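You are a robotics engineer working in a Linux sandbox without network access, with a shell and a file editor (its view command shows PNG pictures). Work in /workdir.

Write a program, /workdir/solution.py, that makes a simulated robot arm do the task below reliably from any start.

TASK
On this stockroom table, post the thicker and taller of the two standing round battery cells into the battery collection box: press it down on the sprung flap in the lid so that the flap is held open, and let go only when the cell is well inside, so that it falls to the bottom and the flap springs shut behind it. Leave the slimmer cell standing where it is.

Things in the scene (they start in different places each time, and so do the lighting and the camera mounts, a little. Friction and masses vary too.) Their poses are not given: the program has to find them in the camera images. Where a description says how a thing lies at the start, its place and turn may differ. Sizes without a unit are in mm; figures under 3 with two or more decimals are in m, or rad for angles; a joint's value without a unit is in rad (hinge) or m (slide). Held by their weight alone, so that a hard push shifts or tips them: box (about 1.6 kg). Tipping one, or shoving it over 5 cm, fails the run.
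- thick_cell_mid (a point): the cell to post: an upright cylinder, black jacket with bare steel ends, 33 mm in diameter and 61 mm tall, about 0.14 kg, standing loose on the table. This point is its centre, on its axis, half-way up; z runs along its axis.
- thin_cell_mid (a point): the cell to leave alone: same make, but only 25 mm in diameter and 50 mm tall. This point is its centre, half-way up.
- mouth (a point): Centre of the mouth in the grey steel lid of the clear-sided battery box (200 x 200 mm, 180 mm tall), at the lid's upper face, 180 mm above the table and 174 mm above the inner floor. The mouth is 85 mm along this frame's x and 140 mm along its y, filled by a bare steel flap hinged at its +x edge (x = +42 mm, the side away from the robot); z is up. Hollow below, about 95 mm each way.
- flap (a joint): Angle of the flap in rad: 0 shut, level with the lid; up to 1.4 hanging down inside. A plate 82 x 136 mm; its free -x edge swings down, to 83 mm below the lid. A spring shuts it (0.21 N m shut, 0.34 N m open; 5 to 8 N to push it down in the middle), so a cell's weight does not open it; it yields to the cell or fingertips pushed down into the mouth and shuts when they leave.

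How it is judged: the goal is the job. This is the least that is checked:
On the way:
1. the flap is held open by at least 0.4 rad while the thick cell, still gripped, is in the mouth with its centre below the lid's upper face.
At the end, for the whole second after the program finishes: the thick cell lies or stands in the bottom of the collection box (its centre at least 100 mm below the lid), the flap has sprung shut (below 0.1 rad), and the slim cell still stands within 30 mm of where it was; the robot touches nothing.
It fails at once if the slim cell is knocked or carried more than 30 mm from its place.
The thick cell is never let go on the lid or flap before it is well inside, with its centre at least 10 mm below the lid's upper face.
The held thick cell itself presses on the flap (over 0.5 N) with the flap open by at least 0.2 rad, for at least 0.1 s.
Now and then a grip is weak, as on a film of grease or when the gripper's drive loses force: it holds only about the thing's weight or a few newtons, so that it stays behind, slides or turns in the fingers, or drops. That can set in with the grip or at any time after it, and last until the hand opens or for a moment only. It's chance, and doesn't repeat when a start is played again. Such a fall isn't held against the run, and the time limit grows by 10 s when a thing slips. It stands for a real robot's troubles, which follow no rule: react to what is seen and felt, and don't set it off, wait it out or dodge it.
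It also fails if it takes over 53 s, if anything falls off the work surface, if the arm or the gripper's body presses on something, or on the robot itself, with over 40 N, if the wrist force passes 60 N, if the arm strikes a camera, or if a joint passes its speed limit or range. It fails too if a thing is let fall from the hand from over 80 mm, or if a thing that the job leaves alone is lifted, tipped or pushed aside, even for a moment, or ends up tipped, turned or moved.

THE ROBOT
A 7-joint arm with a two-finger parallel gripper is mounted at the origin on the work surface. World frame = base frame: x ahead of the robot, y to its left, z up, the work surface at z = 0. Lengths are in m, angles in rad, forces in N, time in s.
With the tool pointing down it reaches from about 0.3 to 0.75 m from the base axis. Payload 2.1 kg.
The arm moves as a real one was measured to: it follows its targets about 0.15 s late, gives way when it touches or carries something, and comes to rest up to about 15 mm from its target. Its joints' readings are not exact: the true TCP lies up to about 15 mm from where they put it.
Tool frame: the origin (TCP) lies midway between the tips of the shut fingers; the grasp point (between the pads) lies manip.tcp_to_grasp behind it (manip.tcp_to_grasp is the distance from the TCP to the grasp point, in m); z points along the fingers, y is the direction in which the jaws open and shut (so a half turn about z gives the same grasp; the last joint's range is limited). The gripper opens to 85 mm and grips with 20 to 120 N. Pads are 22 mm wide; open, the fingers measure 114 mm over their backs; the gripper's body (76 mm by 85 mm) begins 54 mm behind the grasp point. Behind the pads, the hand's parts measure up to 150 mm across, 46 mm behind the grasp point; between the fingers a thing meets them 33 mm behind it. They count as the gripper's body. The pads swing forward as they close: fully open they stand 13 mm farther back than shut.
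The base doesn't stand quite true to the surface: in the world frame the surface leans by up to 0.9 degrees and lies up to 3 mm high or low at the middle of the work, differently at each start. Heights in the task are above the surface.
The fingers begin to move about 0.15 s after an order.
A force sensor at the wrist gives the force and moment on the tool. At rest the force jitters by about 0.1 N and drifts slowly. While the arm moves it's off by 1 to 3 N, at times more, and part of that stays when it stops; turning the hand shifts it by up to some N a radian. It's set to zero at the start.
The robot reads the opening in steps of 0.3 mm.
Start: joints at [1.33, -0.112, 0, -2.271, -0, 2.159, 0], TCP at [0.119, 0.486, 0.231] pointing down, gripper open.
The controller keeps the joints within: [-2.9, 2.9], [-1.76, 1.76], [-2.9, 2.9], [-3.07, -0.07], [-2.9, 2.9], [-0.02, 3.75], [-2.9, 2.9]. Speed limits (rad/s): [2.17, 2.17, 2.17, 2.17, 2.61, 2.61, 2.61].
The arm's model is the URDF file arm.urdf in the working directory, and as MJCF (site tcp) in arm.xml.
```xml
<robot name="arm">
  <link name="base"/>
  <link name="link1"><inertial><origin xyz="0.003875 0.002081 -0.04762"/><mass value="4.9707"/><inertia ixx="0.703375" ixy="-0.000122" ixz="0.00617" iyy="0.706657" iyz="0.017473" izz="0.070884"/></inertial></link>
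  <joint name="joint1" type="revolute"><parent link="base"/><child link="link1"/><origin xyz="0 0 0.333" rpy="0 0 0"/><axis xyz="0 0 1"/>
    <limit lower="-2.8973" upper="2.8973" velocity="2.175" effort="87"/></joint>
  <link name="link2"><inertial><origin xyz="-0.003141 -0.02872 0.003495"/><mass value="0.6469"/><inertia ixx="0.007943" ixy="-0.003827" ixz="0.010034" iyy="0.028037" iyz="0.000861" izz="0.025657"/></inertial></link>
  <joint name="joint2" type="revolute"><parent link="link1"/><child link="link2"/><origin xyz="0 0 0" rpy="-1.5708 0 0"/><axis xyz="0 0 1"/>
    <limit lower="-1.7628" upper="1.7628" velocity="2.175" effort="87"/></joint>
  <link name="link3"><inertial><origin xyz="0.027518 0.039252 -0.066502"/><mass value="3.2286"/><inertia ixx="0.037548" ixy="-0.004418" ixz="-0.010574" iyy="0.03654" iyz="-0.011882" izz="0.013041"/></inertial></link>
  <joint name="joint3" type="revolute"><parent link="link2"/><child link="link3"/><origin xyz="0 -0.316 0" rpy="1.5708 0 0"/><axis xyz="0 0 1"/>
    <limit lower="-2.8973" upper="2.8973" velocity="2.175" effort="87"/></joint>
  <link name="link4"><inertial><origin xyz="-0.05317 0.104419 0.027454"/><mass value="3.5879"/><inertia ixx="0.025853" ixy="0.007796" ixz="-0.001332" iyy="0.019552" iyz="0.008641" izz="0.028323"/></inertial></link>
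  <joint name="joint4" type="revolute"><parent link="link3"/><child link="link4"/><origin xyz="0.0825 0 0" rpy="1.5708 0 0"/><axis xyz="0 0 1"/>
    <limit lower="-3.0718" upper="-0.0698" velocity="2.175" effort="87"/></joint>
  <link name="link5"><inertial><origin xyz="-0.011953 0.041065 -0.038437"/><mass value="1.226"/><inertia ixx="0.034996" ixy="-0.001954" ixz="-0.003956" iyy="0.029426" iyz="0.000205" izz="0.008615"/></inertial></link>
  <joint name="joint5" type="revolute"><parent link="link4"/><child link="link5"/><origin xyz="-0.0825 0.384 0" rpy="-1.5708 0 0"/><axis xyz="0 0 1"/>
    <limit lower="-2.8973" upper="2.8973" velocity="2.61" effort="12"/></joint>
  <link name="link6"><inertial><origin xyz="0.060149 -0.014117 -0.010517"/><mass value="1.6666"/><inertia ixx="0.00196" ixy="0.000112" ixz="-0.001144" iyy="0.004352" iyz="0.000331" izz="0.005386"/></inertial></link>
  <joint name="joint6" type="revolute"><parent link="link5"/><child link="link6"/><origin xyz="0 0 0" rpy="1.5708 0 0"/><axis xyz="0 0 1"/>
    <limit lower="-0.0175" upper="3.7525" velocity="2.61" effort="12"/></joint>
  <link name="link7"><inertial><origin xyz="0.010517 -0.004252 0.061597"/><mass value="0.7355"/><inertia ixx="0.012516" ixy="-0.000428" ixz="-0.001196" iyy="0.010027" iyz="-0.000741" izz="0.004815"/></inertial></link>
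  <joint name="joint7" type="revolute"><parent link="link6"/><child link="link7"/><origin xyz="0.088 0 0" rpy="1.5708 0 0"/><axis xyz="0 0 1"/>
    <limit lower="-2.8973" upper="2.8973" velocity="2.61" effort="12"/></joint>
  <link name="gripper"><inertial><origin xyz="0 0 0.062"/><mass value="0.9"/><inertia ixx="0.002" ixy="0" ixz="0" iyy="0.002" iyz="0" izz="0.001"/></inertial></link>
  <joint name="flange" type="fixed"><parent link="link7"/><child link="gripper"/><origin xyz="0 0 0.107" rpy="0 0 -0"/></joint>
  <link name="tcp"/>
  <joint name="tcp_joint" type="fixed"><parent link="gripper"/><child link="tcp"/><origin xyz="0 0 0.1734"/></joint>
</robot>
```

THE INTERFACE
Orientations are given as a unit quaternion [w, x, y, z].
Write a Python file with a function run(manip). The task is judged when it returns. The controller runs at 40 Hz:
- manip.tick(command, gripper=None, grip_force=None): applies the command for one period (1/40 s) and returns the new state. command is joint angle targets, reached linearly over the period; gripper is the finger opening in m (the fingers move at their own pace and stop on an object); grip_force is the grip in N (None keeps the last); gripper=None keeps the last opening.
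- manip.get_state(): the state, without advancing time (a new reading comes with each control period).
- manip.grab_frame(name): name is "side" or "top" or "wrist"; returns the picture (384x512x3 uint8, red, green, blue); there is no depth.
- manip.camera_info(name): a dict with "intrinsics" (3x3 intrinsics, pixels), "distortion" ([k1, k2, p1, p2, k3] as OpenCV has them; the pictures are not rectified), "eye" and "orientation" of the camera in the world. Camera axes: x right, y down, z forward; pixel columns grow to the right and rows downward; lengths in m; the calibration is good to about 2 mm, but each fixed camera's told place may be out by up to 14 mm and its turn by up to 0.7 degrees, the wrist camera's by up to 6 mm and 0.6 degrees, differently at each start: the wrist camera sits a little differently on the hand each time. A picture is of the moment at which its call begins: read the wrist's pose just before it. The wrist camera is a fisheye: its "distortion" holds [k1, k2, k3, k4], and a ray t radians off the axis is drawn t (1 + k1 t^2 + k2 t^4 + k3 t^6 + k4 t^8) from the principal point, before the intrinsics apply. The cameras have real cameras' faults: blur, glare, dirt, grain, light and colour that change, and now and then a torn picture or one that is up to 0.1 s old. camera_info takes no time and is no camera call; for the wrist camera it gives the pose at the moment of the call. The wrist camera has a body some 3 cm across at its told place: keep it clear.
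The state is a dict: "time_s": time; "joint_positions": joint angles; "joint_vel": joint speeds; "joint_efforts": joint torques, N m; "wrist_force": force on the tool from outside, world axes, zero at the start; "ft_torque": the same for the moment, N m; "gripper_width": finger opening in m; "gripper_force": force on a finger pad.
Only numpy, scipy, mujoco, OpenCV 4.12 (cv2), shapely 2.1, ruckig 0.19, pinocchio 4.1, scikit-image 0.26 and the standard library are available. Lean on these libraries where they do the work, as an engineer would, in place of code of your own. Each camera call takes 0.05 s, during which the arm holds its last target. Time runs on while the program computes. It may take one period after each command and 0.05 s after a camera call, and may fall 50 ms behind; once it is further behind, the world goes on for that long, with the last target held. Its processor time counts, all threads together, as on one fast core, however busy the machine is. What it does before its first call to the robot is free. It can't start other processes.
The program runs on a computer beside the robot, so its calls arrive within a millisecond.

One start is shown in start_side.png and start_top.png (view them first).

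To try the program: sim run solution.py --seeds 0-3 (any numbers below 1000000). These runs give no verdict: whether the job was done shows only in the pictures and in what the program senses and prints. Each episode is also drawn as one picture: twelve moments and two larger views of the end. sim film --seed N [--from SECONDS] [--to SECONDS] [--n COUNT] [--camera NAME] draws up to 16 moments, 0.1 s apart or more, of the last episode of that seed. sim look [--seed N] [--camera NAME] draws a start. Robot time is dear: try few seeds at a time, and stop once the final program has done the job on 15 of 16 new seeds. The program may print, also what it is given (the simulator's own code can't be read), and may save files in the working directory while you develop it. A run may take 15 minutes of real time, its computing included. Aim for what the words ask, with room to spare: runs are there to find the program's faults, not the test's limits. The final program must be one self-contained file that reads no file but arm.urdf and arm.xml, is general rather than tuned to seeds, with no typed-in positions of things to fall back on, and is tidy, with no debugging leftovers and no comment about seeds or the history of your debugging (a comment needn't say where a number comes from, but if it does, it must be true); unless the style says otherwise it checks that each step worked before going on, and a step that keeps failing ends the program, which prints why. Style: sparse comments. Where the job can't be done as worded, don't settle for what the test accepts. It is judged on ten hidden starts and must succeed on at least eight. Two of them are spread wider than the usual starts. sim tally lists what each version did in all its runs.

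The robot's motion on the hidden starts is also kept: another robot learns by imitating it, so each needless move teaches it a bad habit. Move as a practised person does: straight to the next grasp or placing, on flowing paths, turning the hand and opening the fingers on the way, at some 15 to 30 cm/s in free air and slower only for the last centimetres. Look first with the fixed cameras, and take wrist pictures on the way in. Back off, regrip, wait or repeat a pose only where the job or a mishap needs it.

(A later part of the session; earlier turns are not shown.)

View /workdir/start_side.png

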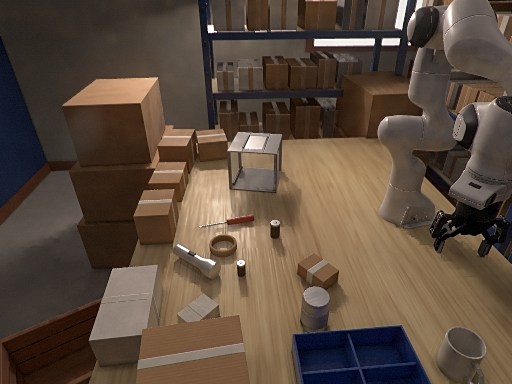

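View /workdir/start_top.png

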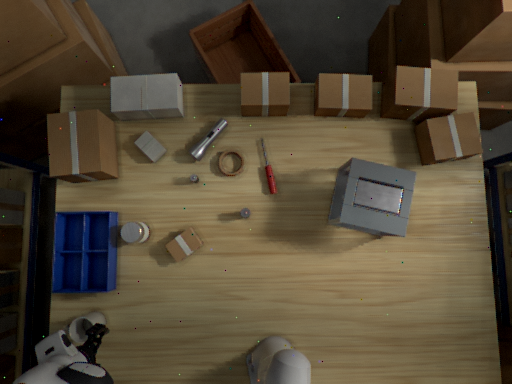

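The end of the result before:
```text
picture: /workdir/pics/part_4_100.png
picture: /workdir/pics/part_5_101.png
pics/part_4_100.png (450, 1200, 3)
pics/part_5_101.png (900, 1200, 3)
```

```bash
cd /workdir && cat > dev/check.py <<'E'
import sys,subprocess,cv2,numpy as np,glob,os
rows=[]
for a in sys.argv[1:]:
    s,T=a.split(':'); T=float(T); t=[]
    for f,to in ((0,T-3.05),(T-2.5,T-.05)):
        p=subprocess.run(f'sim film --seed {s} --from {f} --to {to} --n 2 --camera side',shell=True,capture_output=True,text=True).stdout.split()[-1]
        im=cv2.imread(p); t+=[im[:,:600],im[:,600:]]
    t=[cv2.resize(i[130:380,190:400],None,fx=1.9,fy=1.9,interpolation=cv2.INTER_CUBIC) for i in (t[0],t[1],t[3])]
    film=cv2.imread(sorted(glob.glob(f'pics/film_*_{s}.png'),key=os.path.getmtime)[-1])
    t+=[cv2.resize(film[775:1075,130:470],(400,475)),cv2.resize(film[770:1050,730:1050],(500,475))]
    r=np.hstack(t); cv2.putText(r,s,(3,24),0,.9,(0,255,0),2); rows.append(r)
cv2.imwrite('pics/m_c.png',np.vstack(rows))
E
python dev/check.py 100:11.07 101:11.3 102:11.73 103:11.24
```

View /workdir/pics/m_c.png

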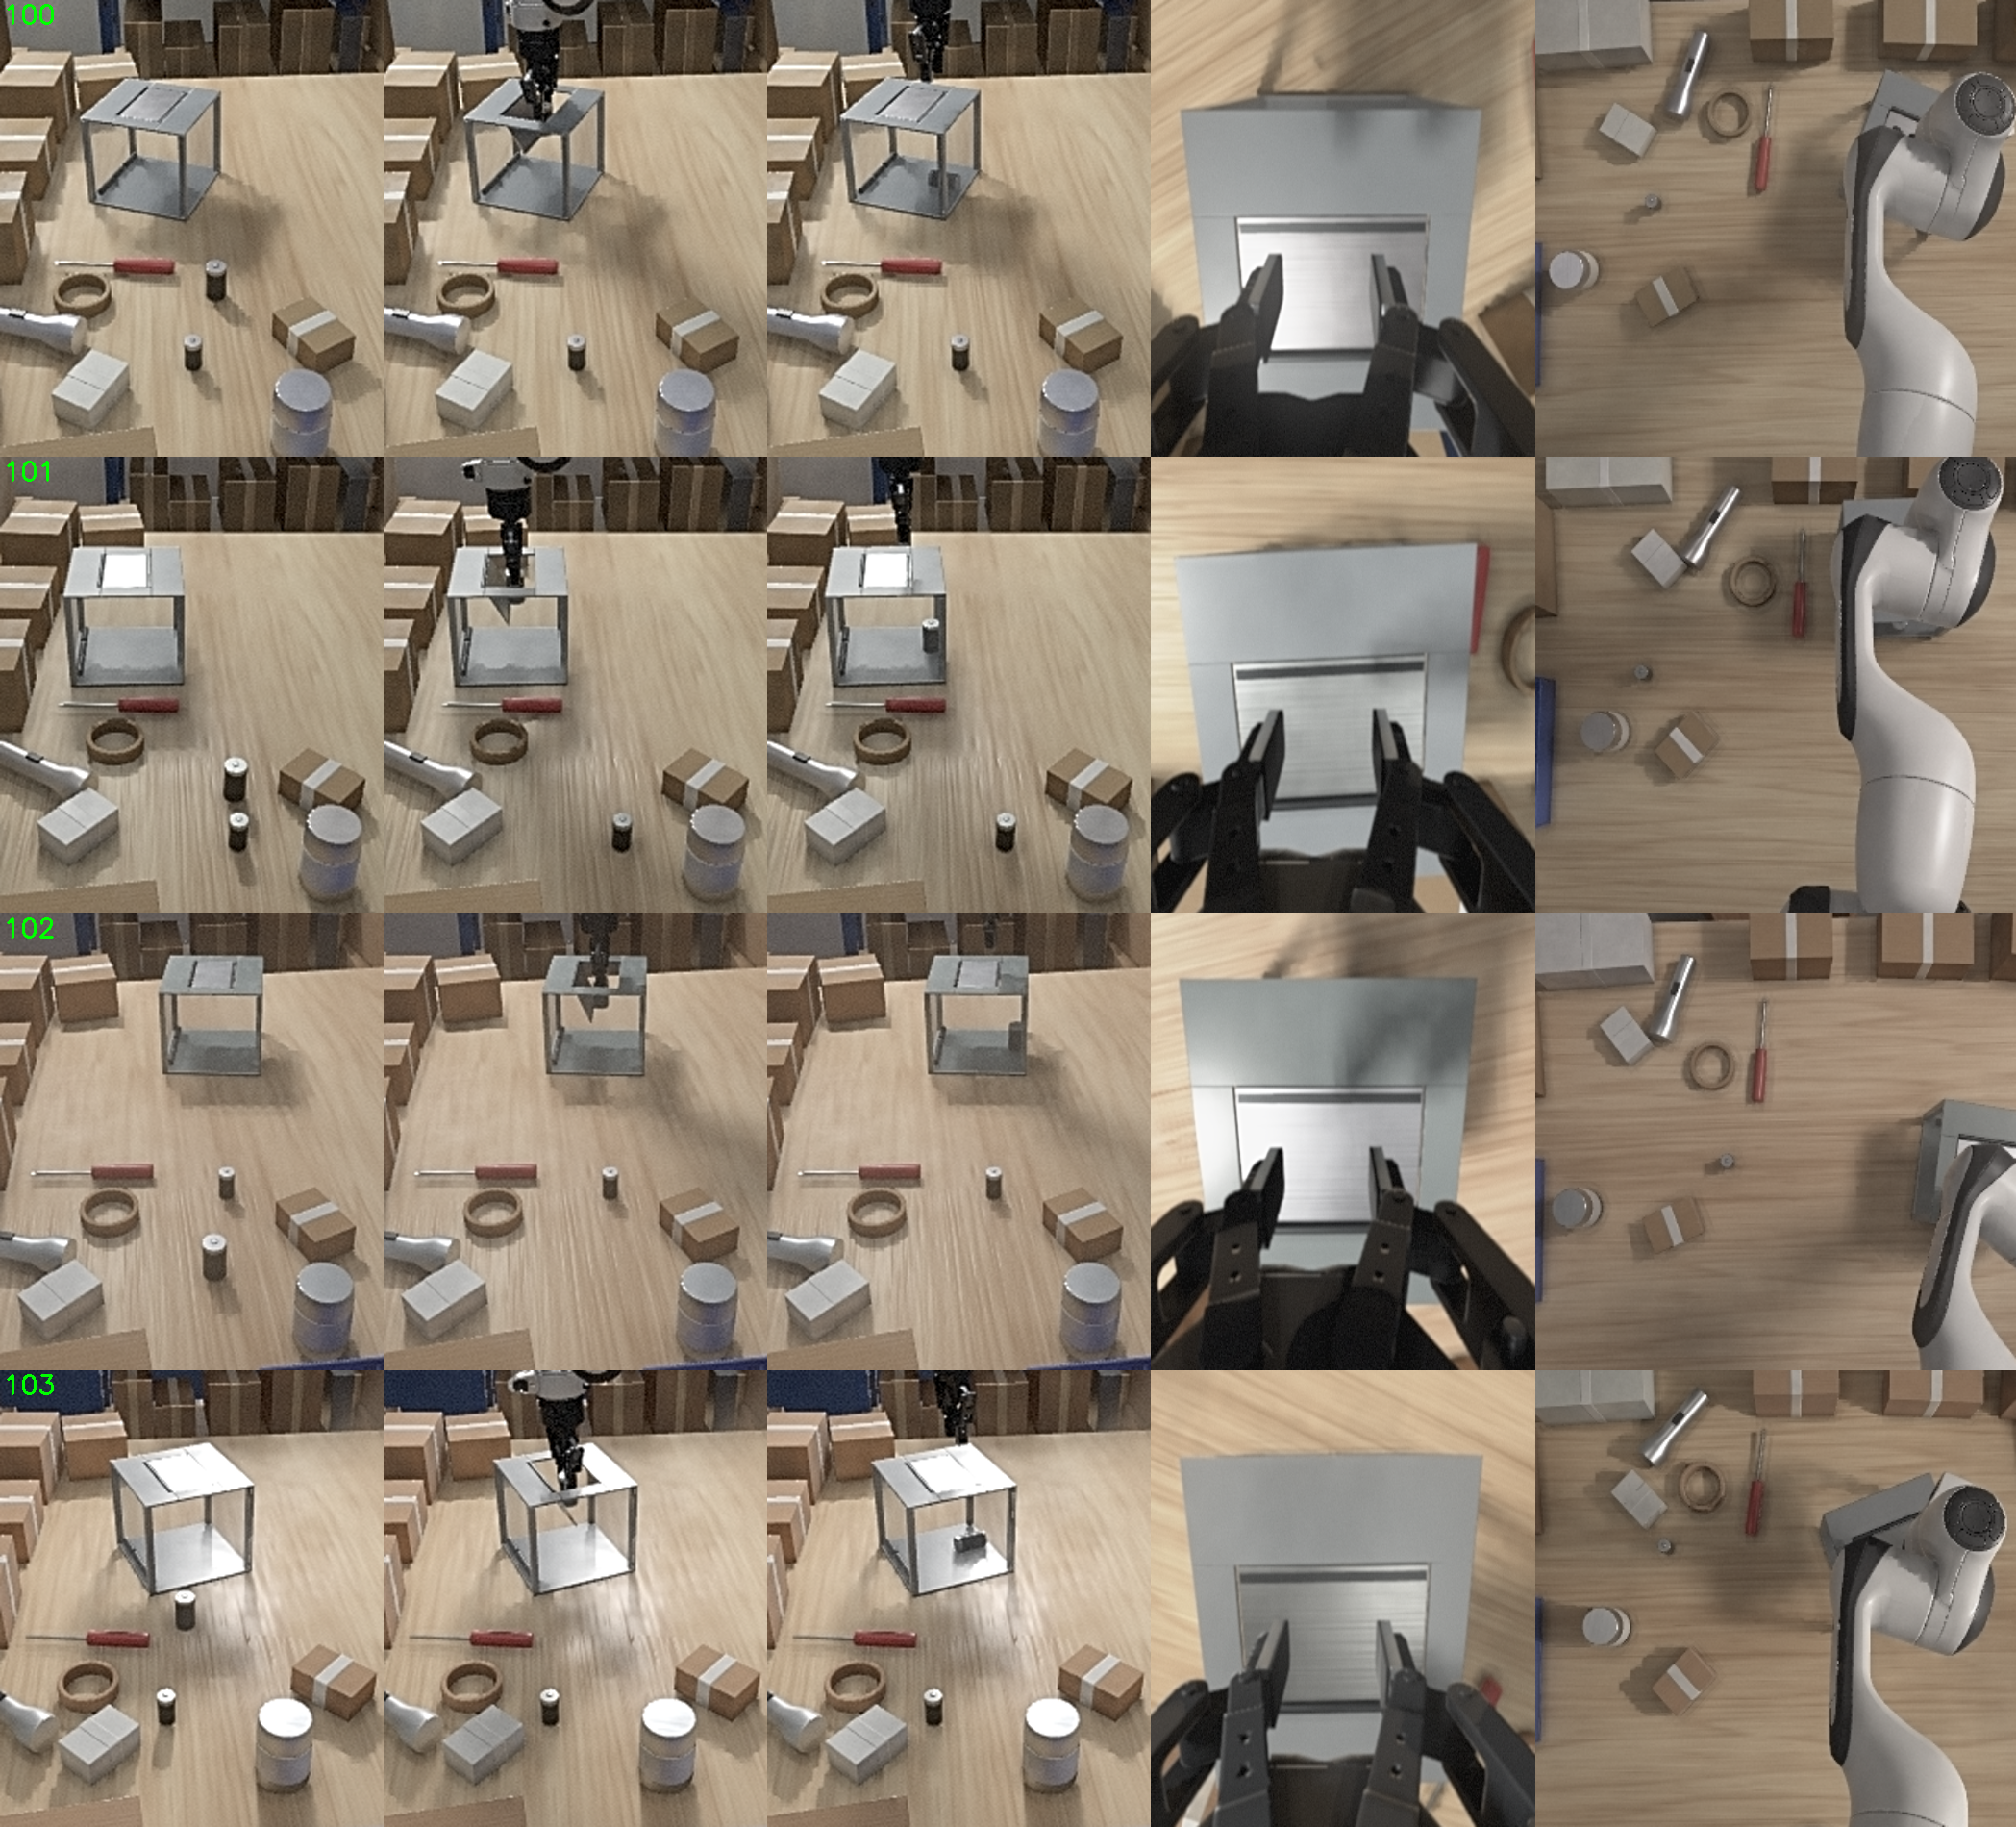

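```bash
cd /workdir && sim run solution.py --seeds 104-107 | tee dev/f2.txt | grep -v drawn; python dev/check.py $(awk '/^seed.*ran/{s=$2;sub(":","",s);t=$4;sub("\\(","",t);print s":"t}' dev/f2.txt)
```

View /workdir/pics/m_c.png

```text
seed 104: ran (11.17 s, 0.22 s of it while the program computed)
  peaks (forces smoothed over 0.04 s; joint_speed as a share of its limit): {'wrist_N': 8.12, 'joint_speed': 0.37}
  printed:
    The thick cell was let go inside the box and the flap has shut.
seed 105: ran (11.34 s, 0.29 s of it while the program computed)
  peaks (forces smoothed over 0.04 s; joint_speed as a share of its limit): {'wrist_N': 9.2, 'joint_speed': 0.28}
  printed:
    The thick cell was let go inside the box and the flap has shut.
seed 106: ran (11.57 s, 0.3 s of it while the program computed)
  peaks (forces smoothed over 0.04 s; joint_speed as a share of its limit): {'wrist_N': 9.24, 'joint_speed': 0.36}
  printed:
    The thick cell was let go inside the box and the flap has shut.
seed 107: ran (11.59 s, 0.22 s of it while the program computed)
  peaks (forces smoothed over 0.04 s; joint_speed as a share of its limit): {'wrist_N': 10.55, 'joint_speed': 0.28}
  printed:
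    The thick cell was let go inside the box and the flap has shut.
4 run
```

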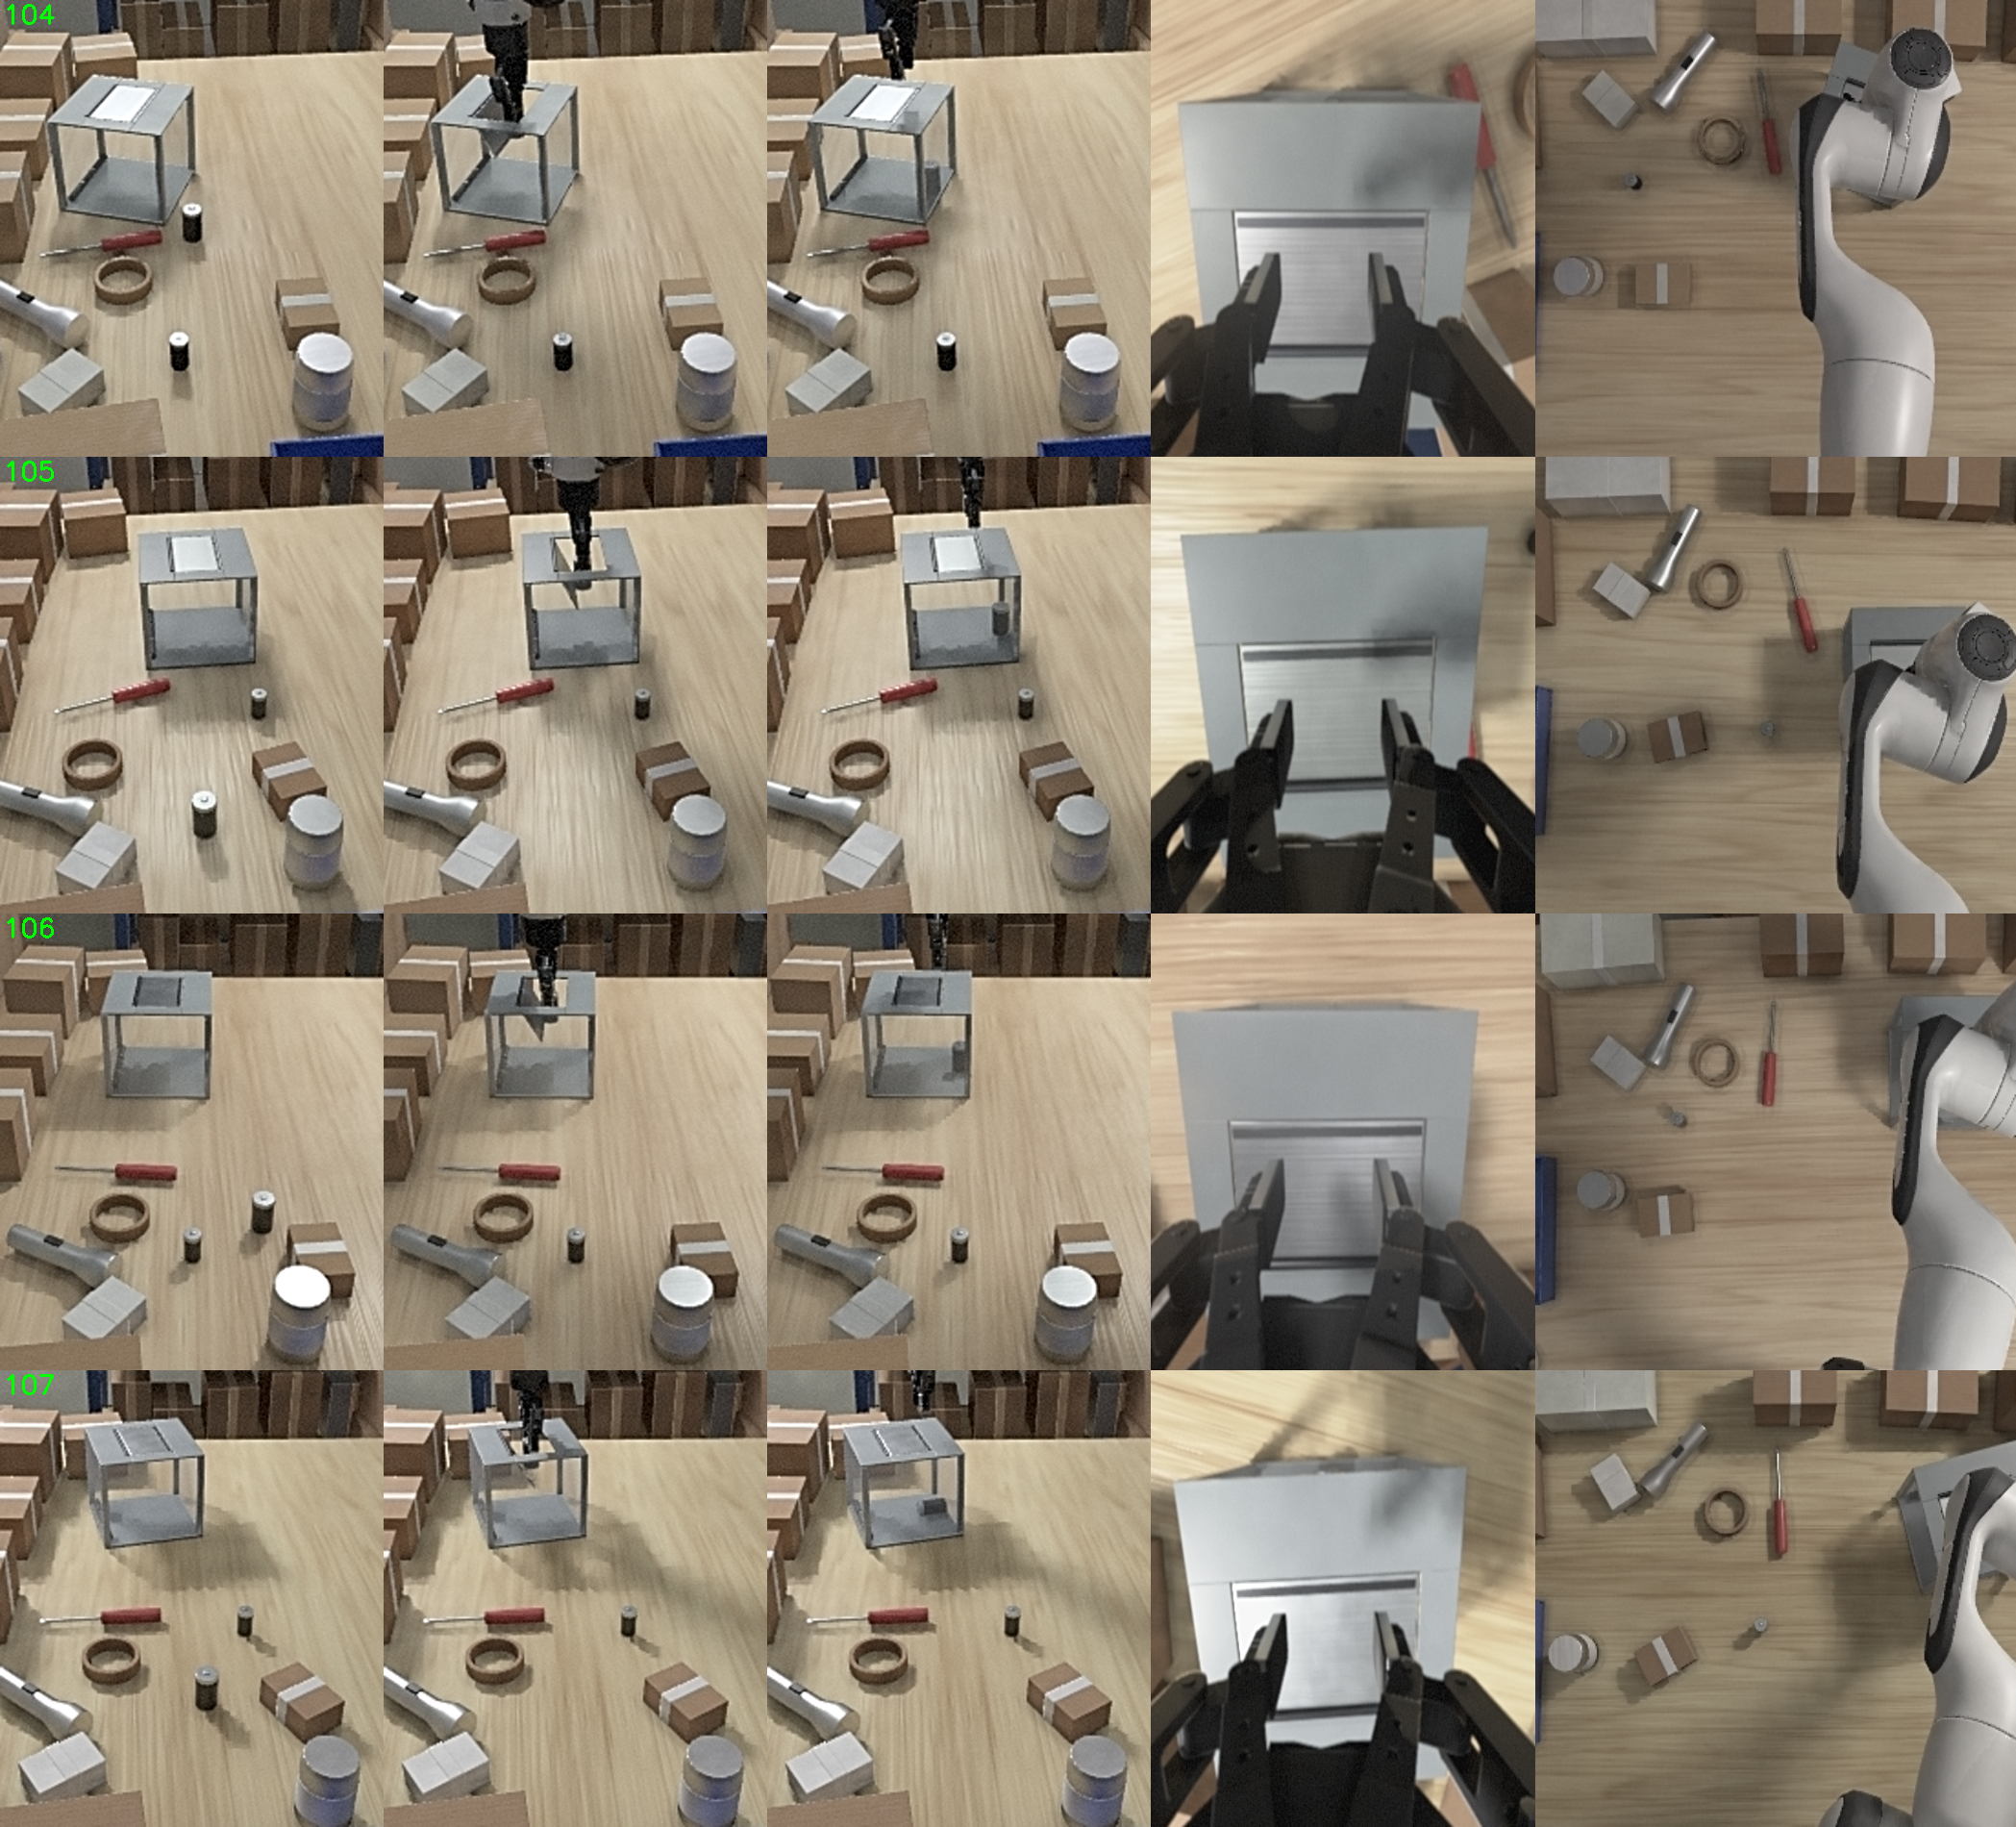

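```bash
cd /workdir && sim run solution.py --seeds 108-111 | tee dev/f3.txt | grep -v drawn; python dev/check.py $(awk '/^seed.*ran/{s=$2;sub(":","",s);t=$4;sub("\\(","",t);print s":"t}' dev/f3.txt)
```

View /workdir/pics/m_c.png

```text
seed 108: ran (16.59 s, 0.34 s of it while the program computed)
  peaks (forces smoothed over 0.04 s; joint_speed as a share of its limit): {'wrist_N': 8.91, 'joint_speed': 0.33}
  printed:
    Mishap: the grip went slack
    The thick cell was let go inside the box and the flap has shut.
seed 109: ran (11.73 s, 0.31 s of it while the program computed)
  peaks (forces smoothed over 0.04 s; joint_speed as a share of its limit): {'wrist_N': 9.48, 'joint_speed': 0.29}
  printed:
    The thick cell was let go inside the box and the flap has shut.
seed 110: ran (11.02 s, 0.34 s of it while the program computed)
  peaks (forces smoothed over 0.04 s; joint_speed as a share of its limit): {'wrist_N': 11.07, 'joint_speed': 0.3}
  printed:
    The thick cell was let go inside the box and the flap has shut.
seed 111: ran (11.17 s, 0.35 s of it while the program computed)
  peaks (forces smoothed over 0.04 s; joint_speed as a share of its limit): {'wrist_N': 9.44, 'joint_speed': 0.33}
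  printed:
    The thick cell was let go inside the box and the flap has shut.
4 run
```

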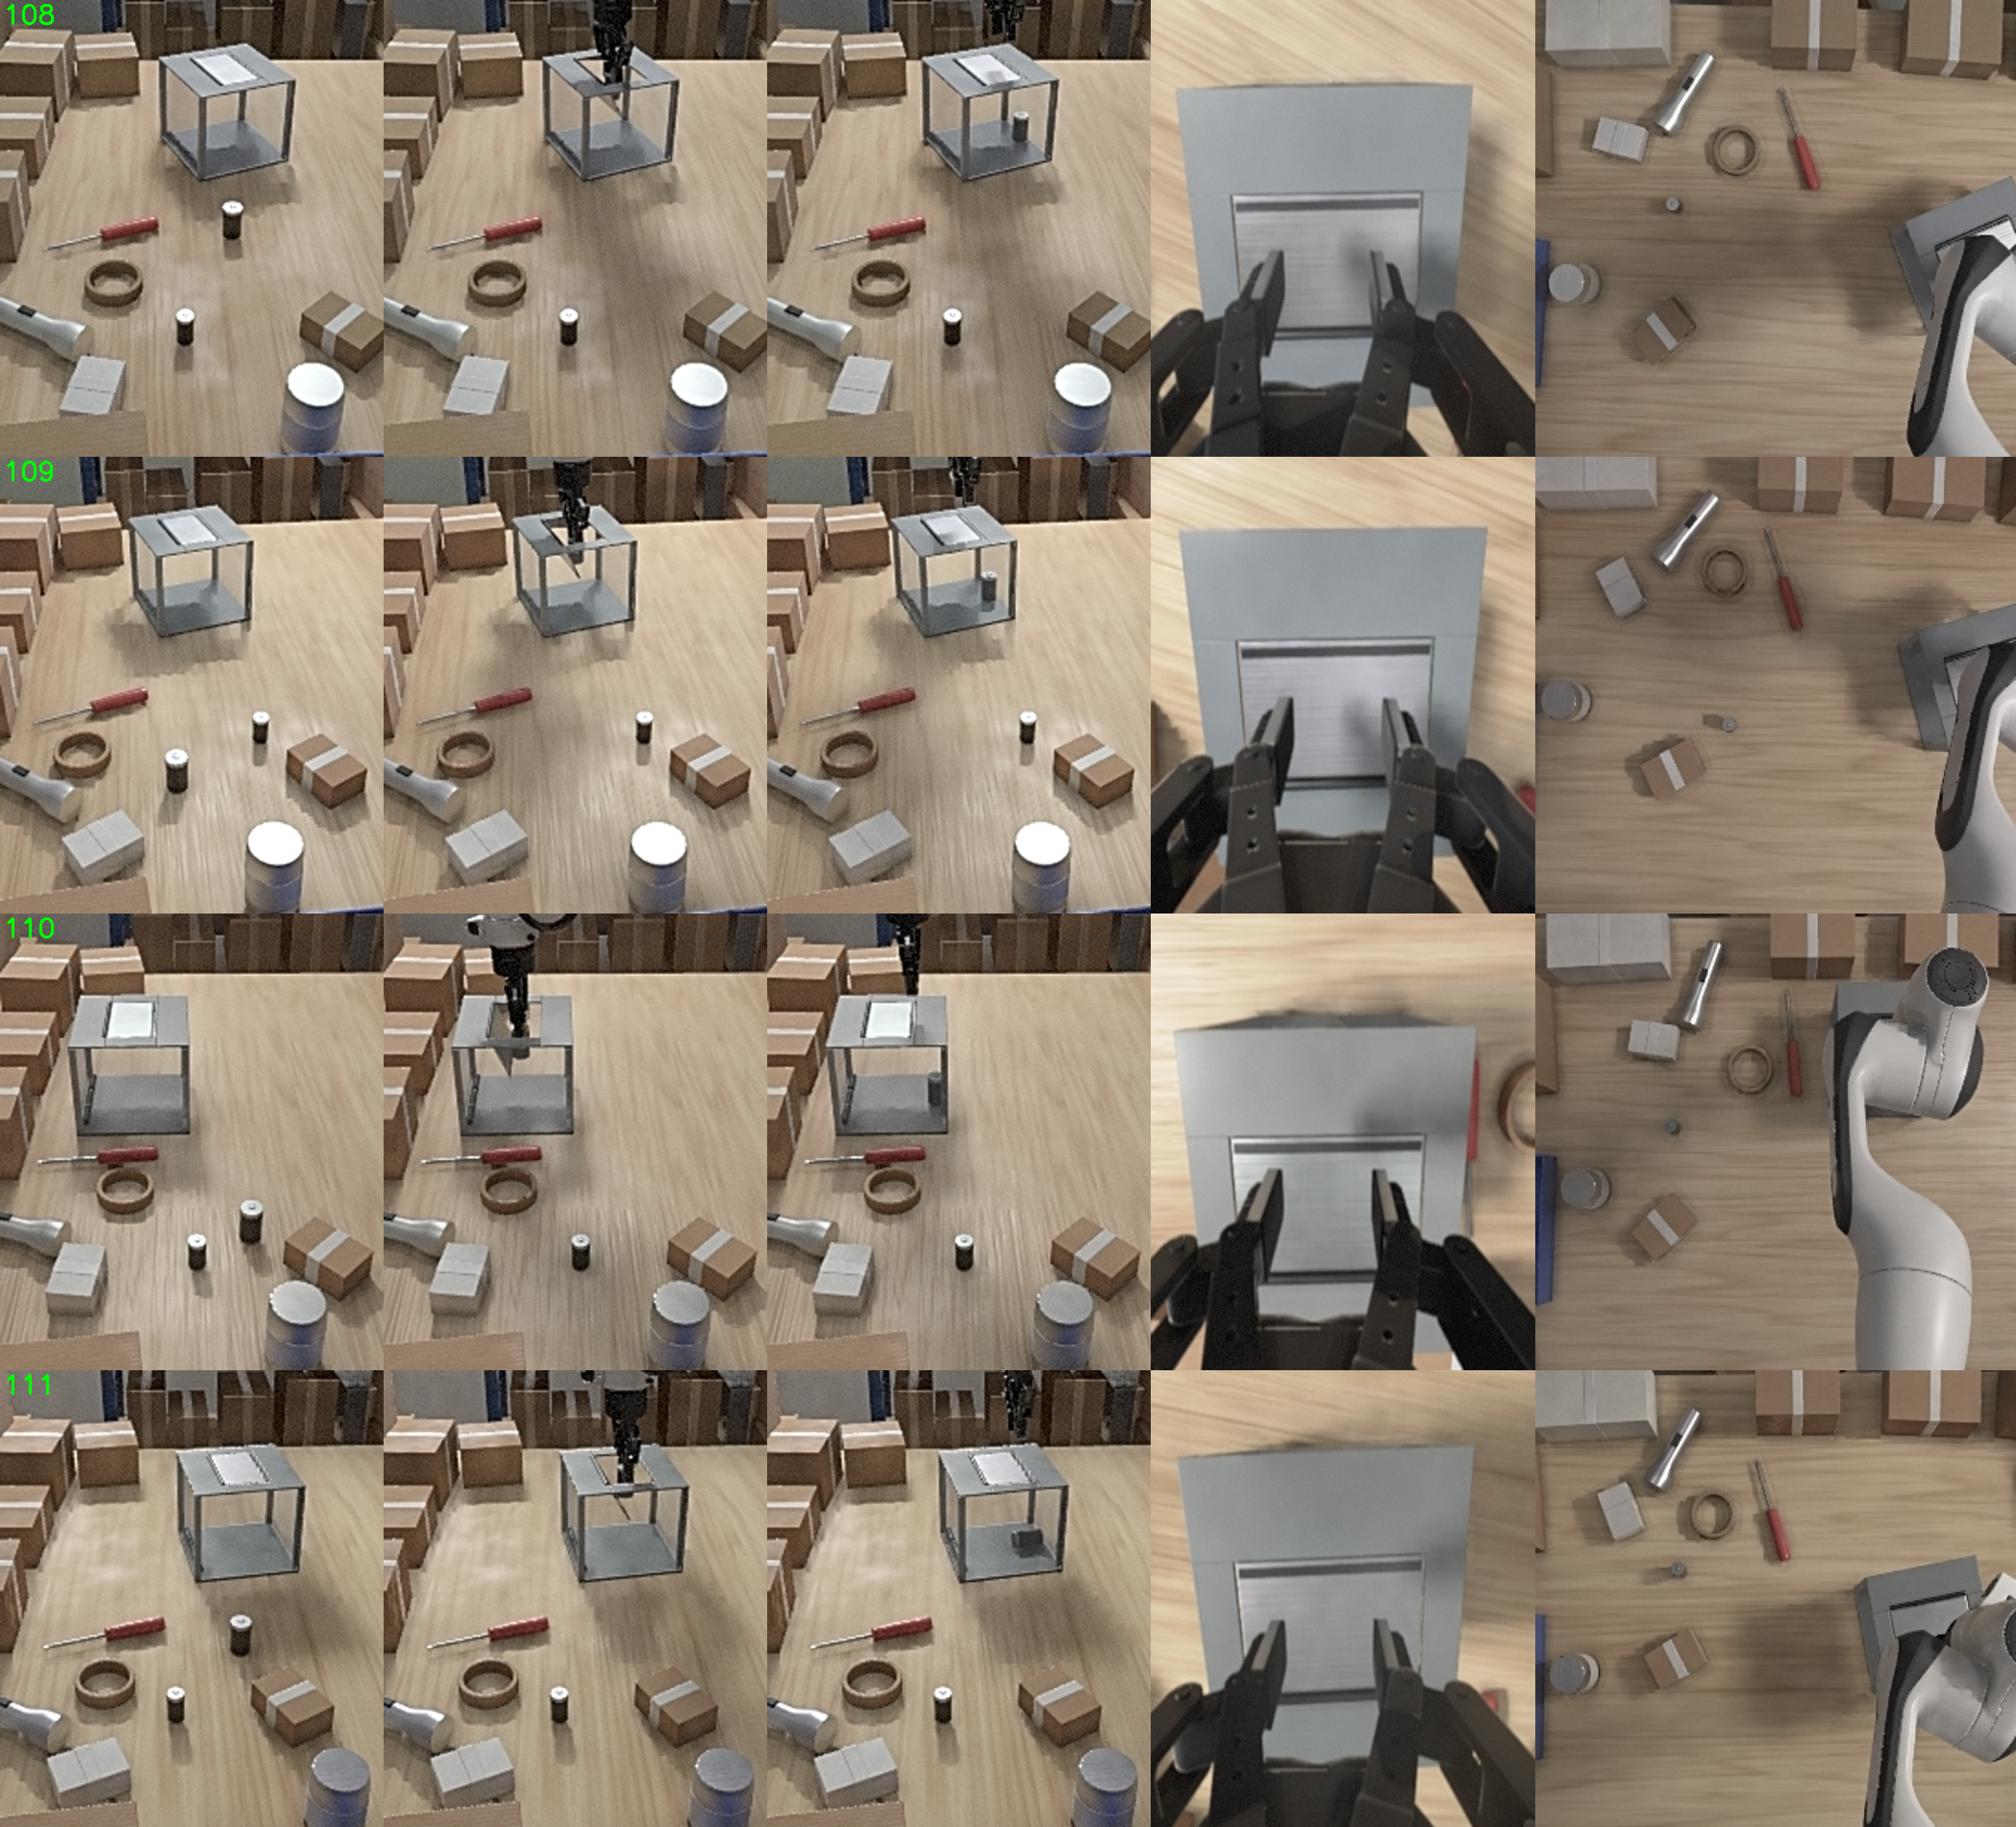

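```bash
cd /workdir && cp $(sim film --seed 108 --from 3.8 --to 11.3 --n 16 --camera side | awk '{print $NF}') pics/m_f.png; sim run solution.py --seeds 112-115 | tee dev/f4.txt | grep -v drawn; python dev/check.py $(awk '/^seed.*ran/{s=$2;sub(":","",s);t=$4;sub("\\(","",t);print s":"t}' dev/f4.txt); sim tally | tail -5
```

View /workdir/pics/m_f.png

View /workdir/pics/m_c.png

```text
seed 112: ran (11.37 s, 0.42 s of it while the program computed)
  peaks (forces smoothed over 0.04 s; joint_speed as a share of its limit): {'wrist_N': 8.09, 'joint_speed': 0.36}
  printed:
    The thick cell was let go inside the box and the flap has shut.
seed 113: ran (11.36 s, 0.21 s of it while the program computed)
  peaks (forces smoothed over 0.04 s; joint_speed as a share of its limit): {'wrist_N': 9.62, 'joint_speed': 0.32}
  printed:
    The thick cell was let go inside the box and the flap has shut.
seed 114: ran (11.63 s, 0.23 s of it while the program computed)
  peaks (forces smoothed over 0.04 s; joint_speed as a share of its limit): {'wrist_N': 10.52, 'joint_speed': 0.32}
  printed:
    The thick cell was let go inside the box and the flap has shut.
seed 115: ran (11.33 s, 0.36 s of it while the program computed)
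  peaks (forces smoothed over 0.04 s; joint_speed as a share of its limit): {'wrist_N': 8.94, 'joint_speed': 0.28}
  printed:
    The thick cell was let go inside the box and the flap has shut.
4 run
version 13, dev/cur.py: 2 runs, on seeds 18-19; peak wrist force 5 N, highest fall 31 mm, largest shift of a thing to be left alone 0 mm
version 14, dev/cur.py: 2 runs, on seeds 18-19; peak wrist force 9 N, highest fall 54 mm, largest shift of a thing to be left alone 0 mm
version 15, dev/cur.py: 1 runs, on seeds 20; peak wrist force 11 N, highest fall 146 mm, largest shift of a thing to be left alone 0 mm
version 16, dev/cur.py: 1 runs, on seeds 20; peak wrist force 11 N, highest fall 152 mm, largest shift of a thing to be left alone 0 mm
version 17, solution.py as it stands: 16 runs, on seeds 100-115; peak wrist force 11 N, highest fall 56 mm, largest shift of a thing to be left alone 0 mm
```

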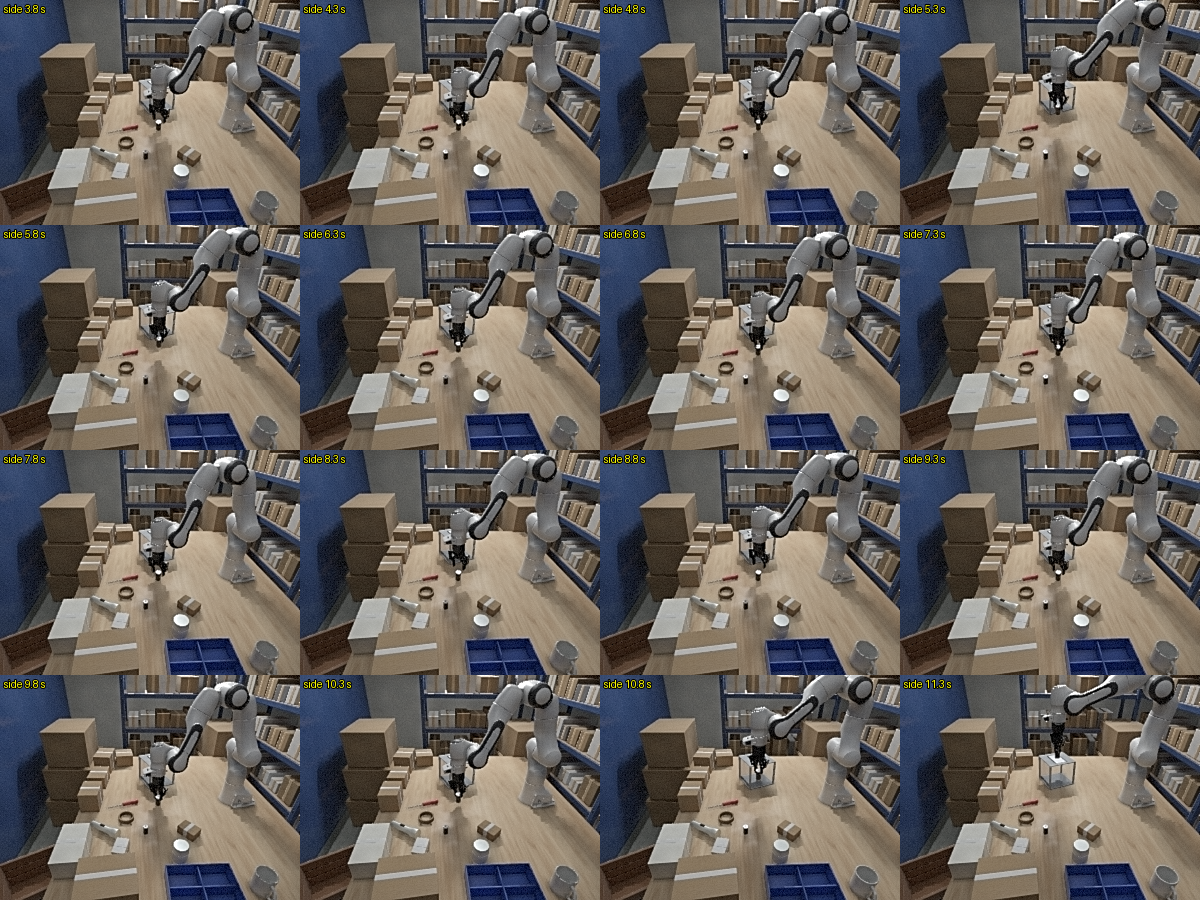

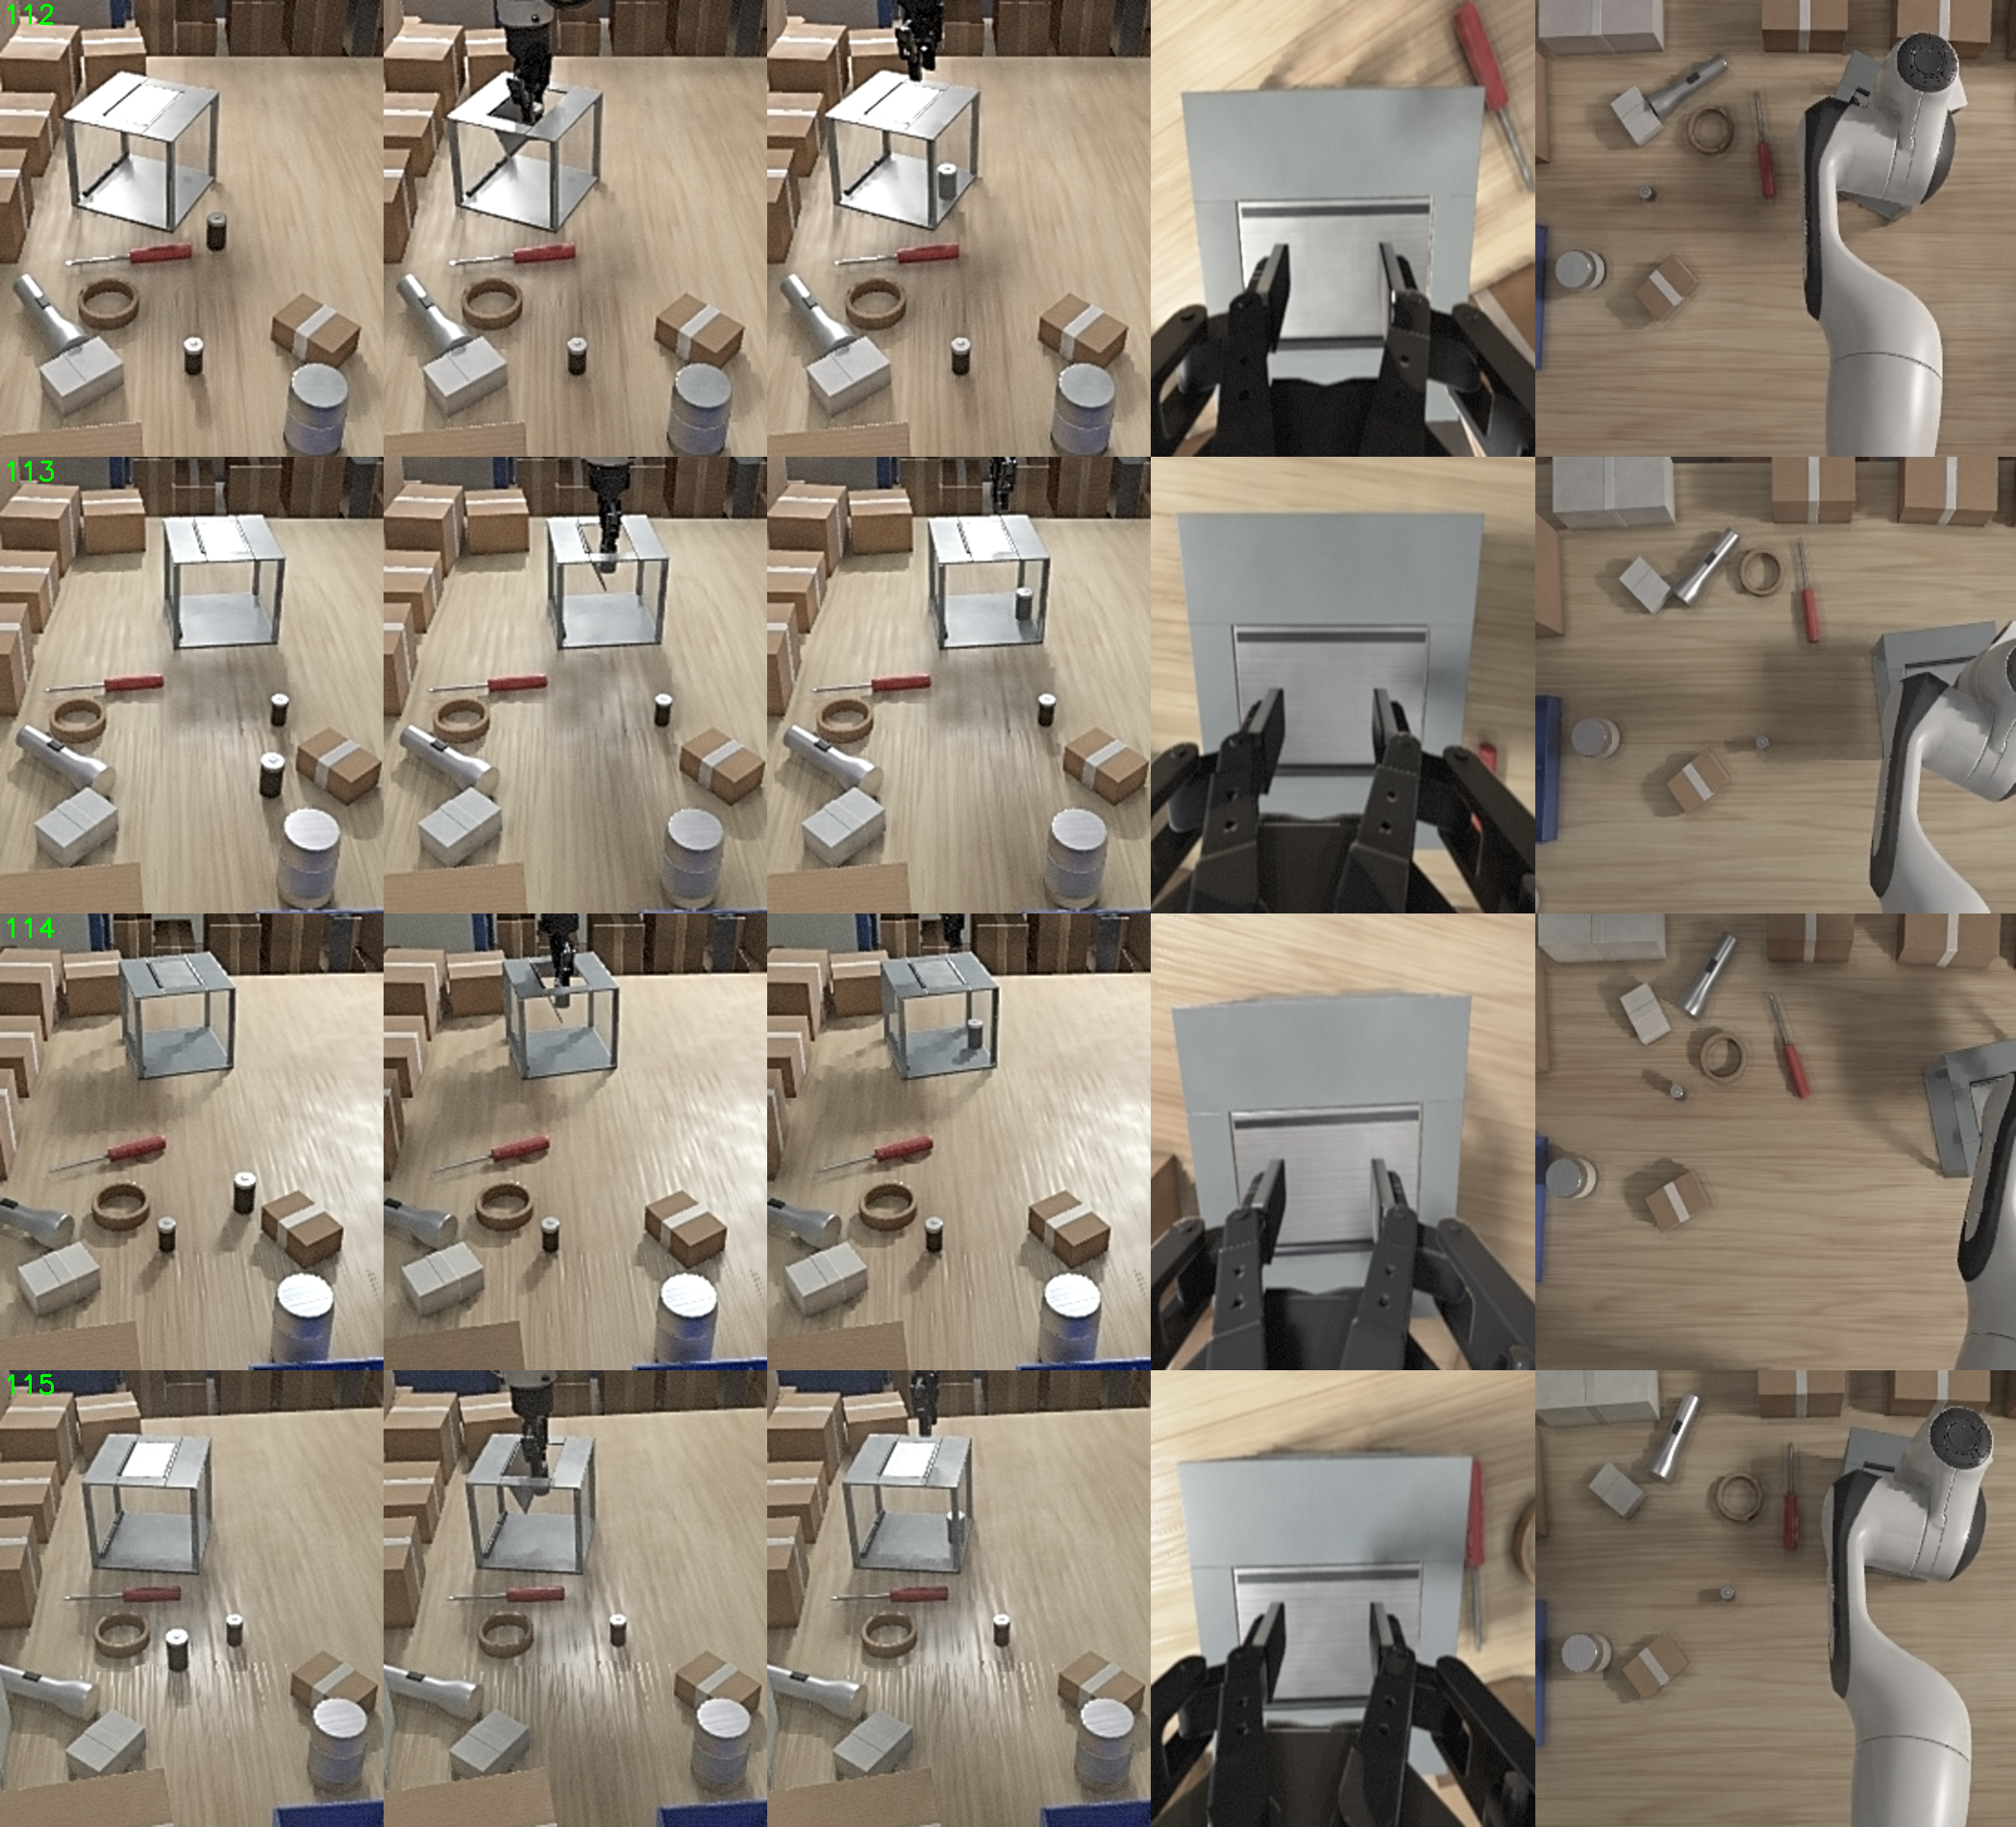

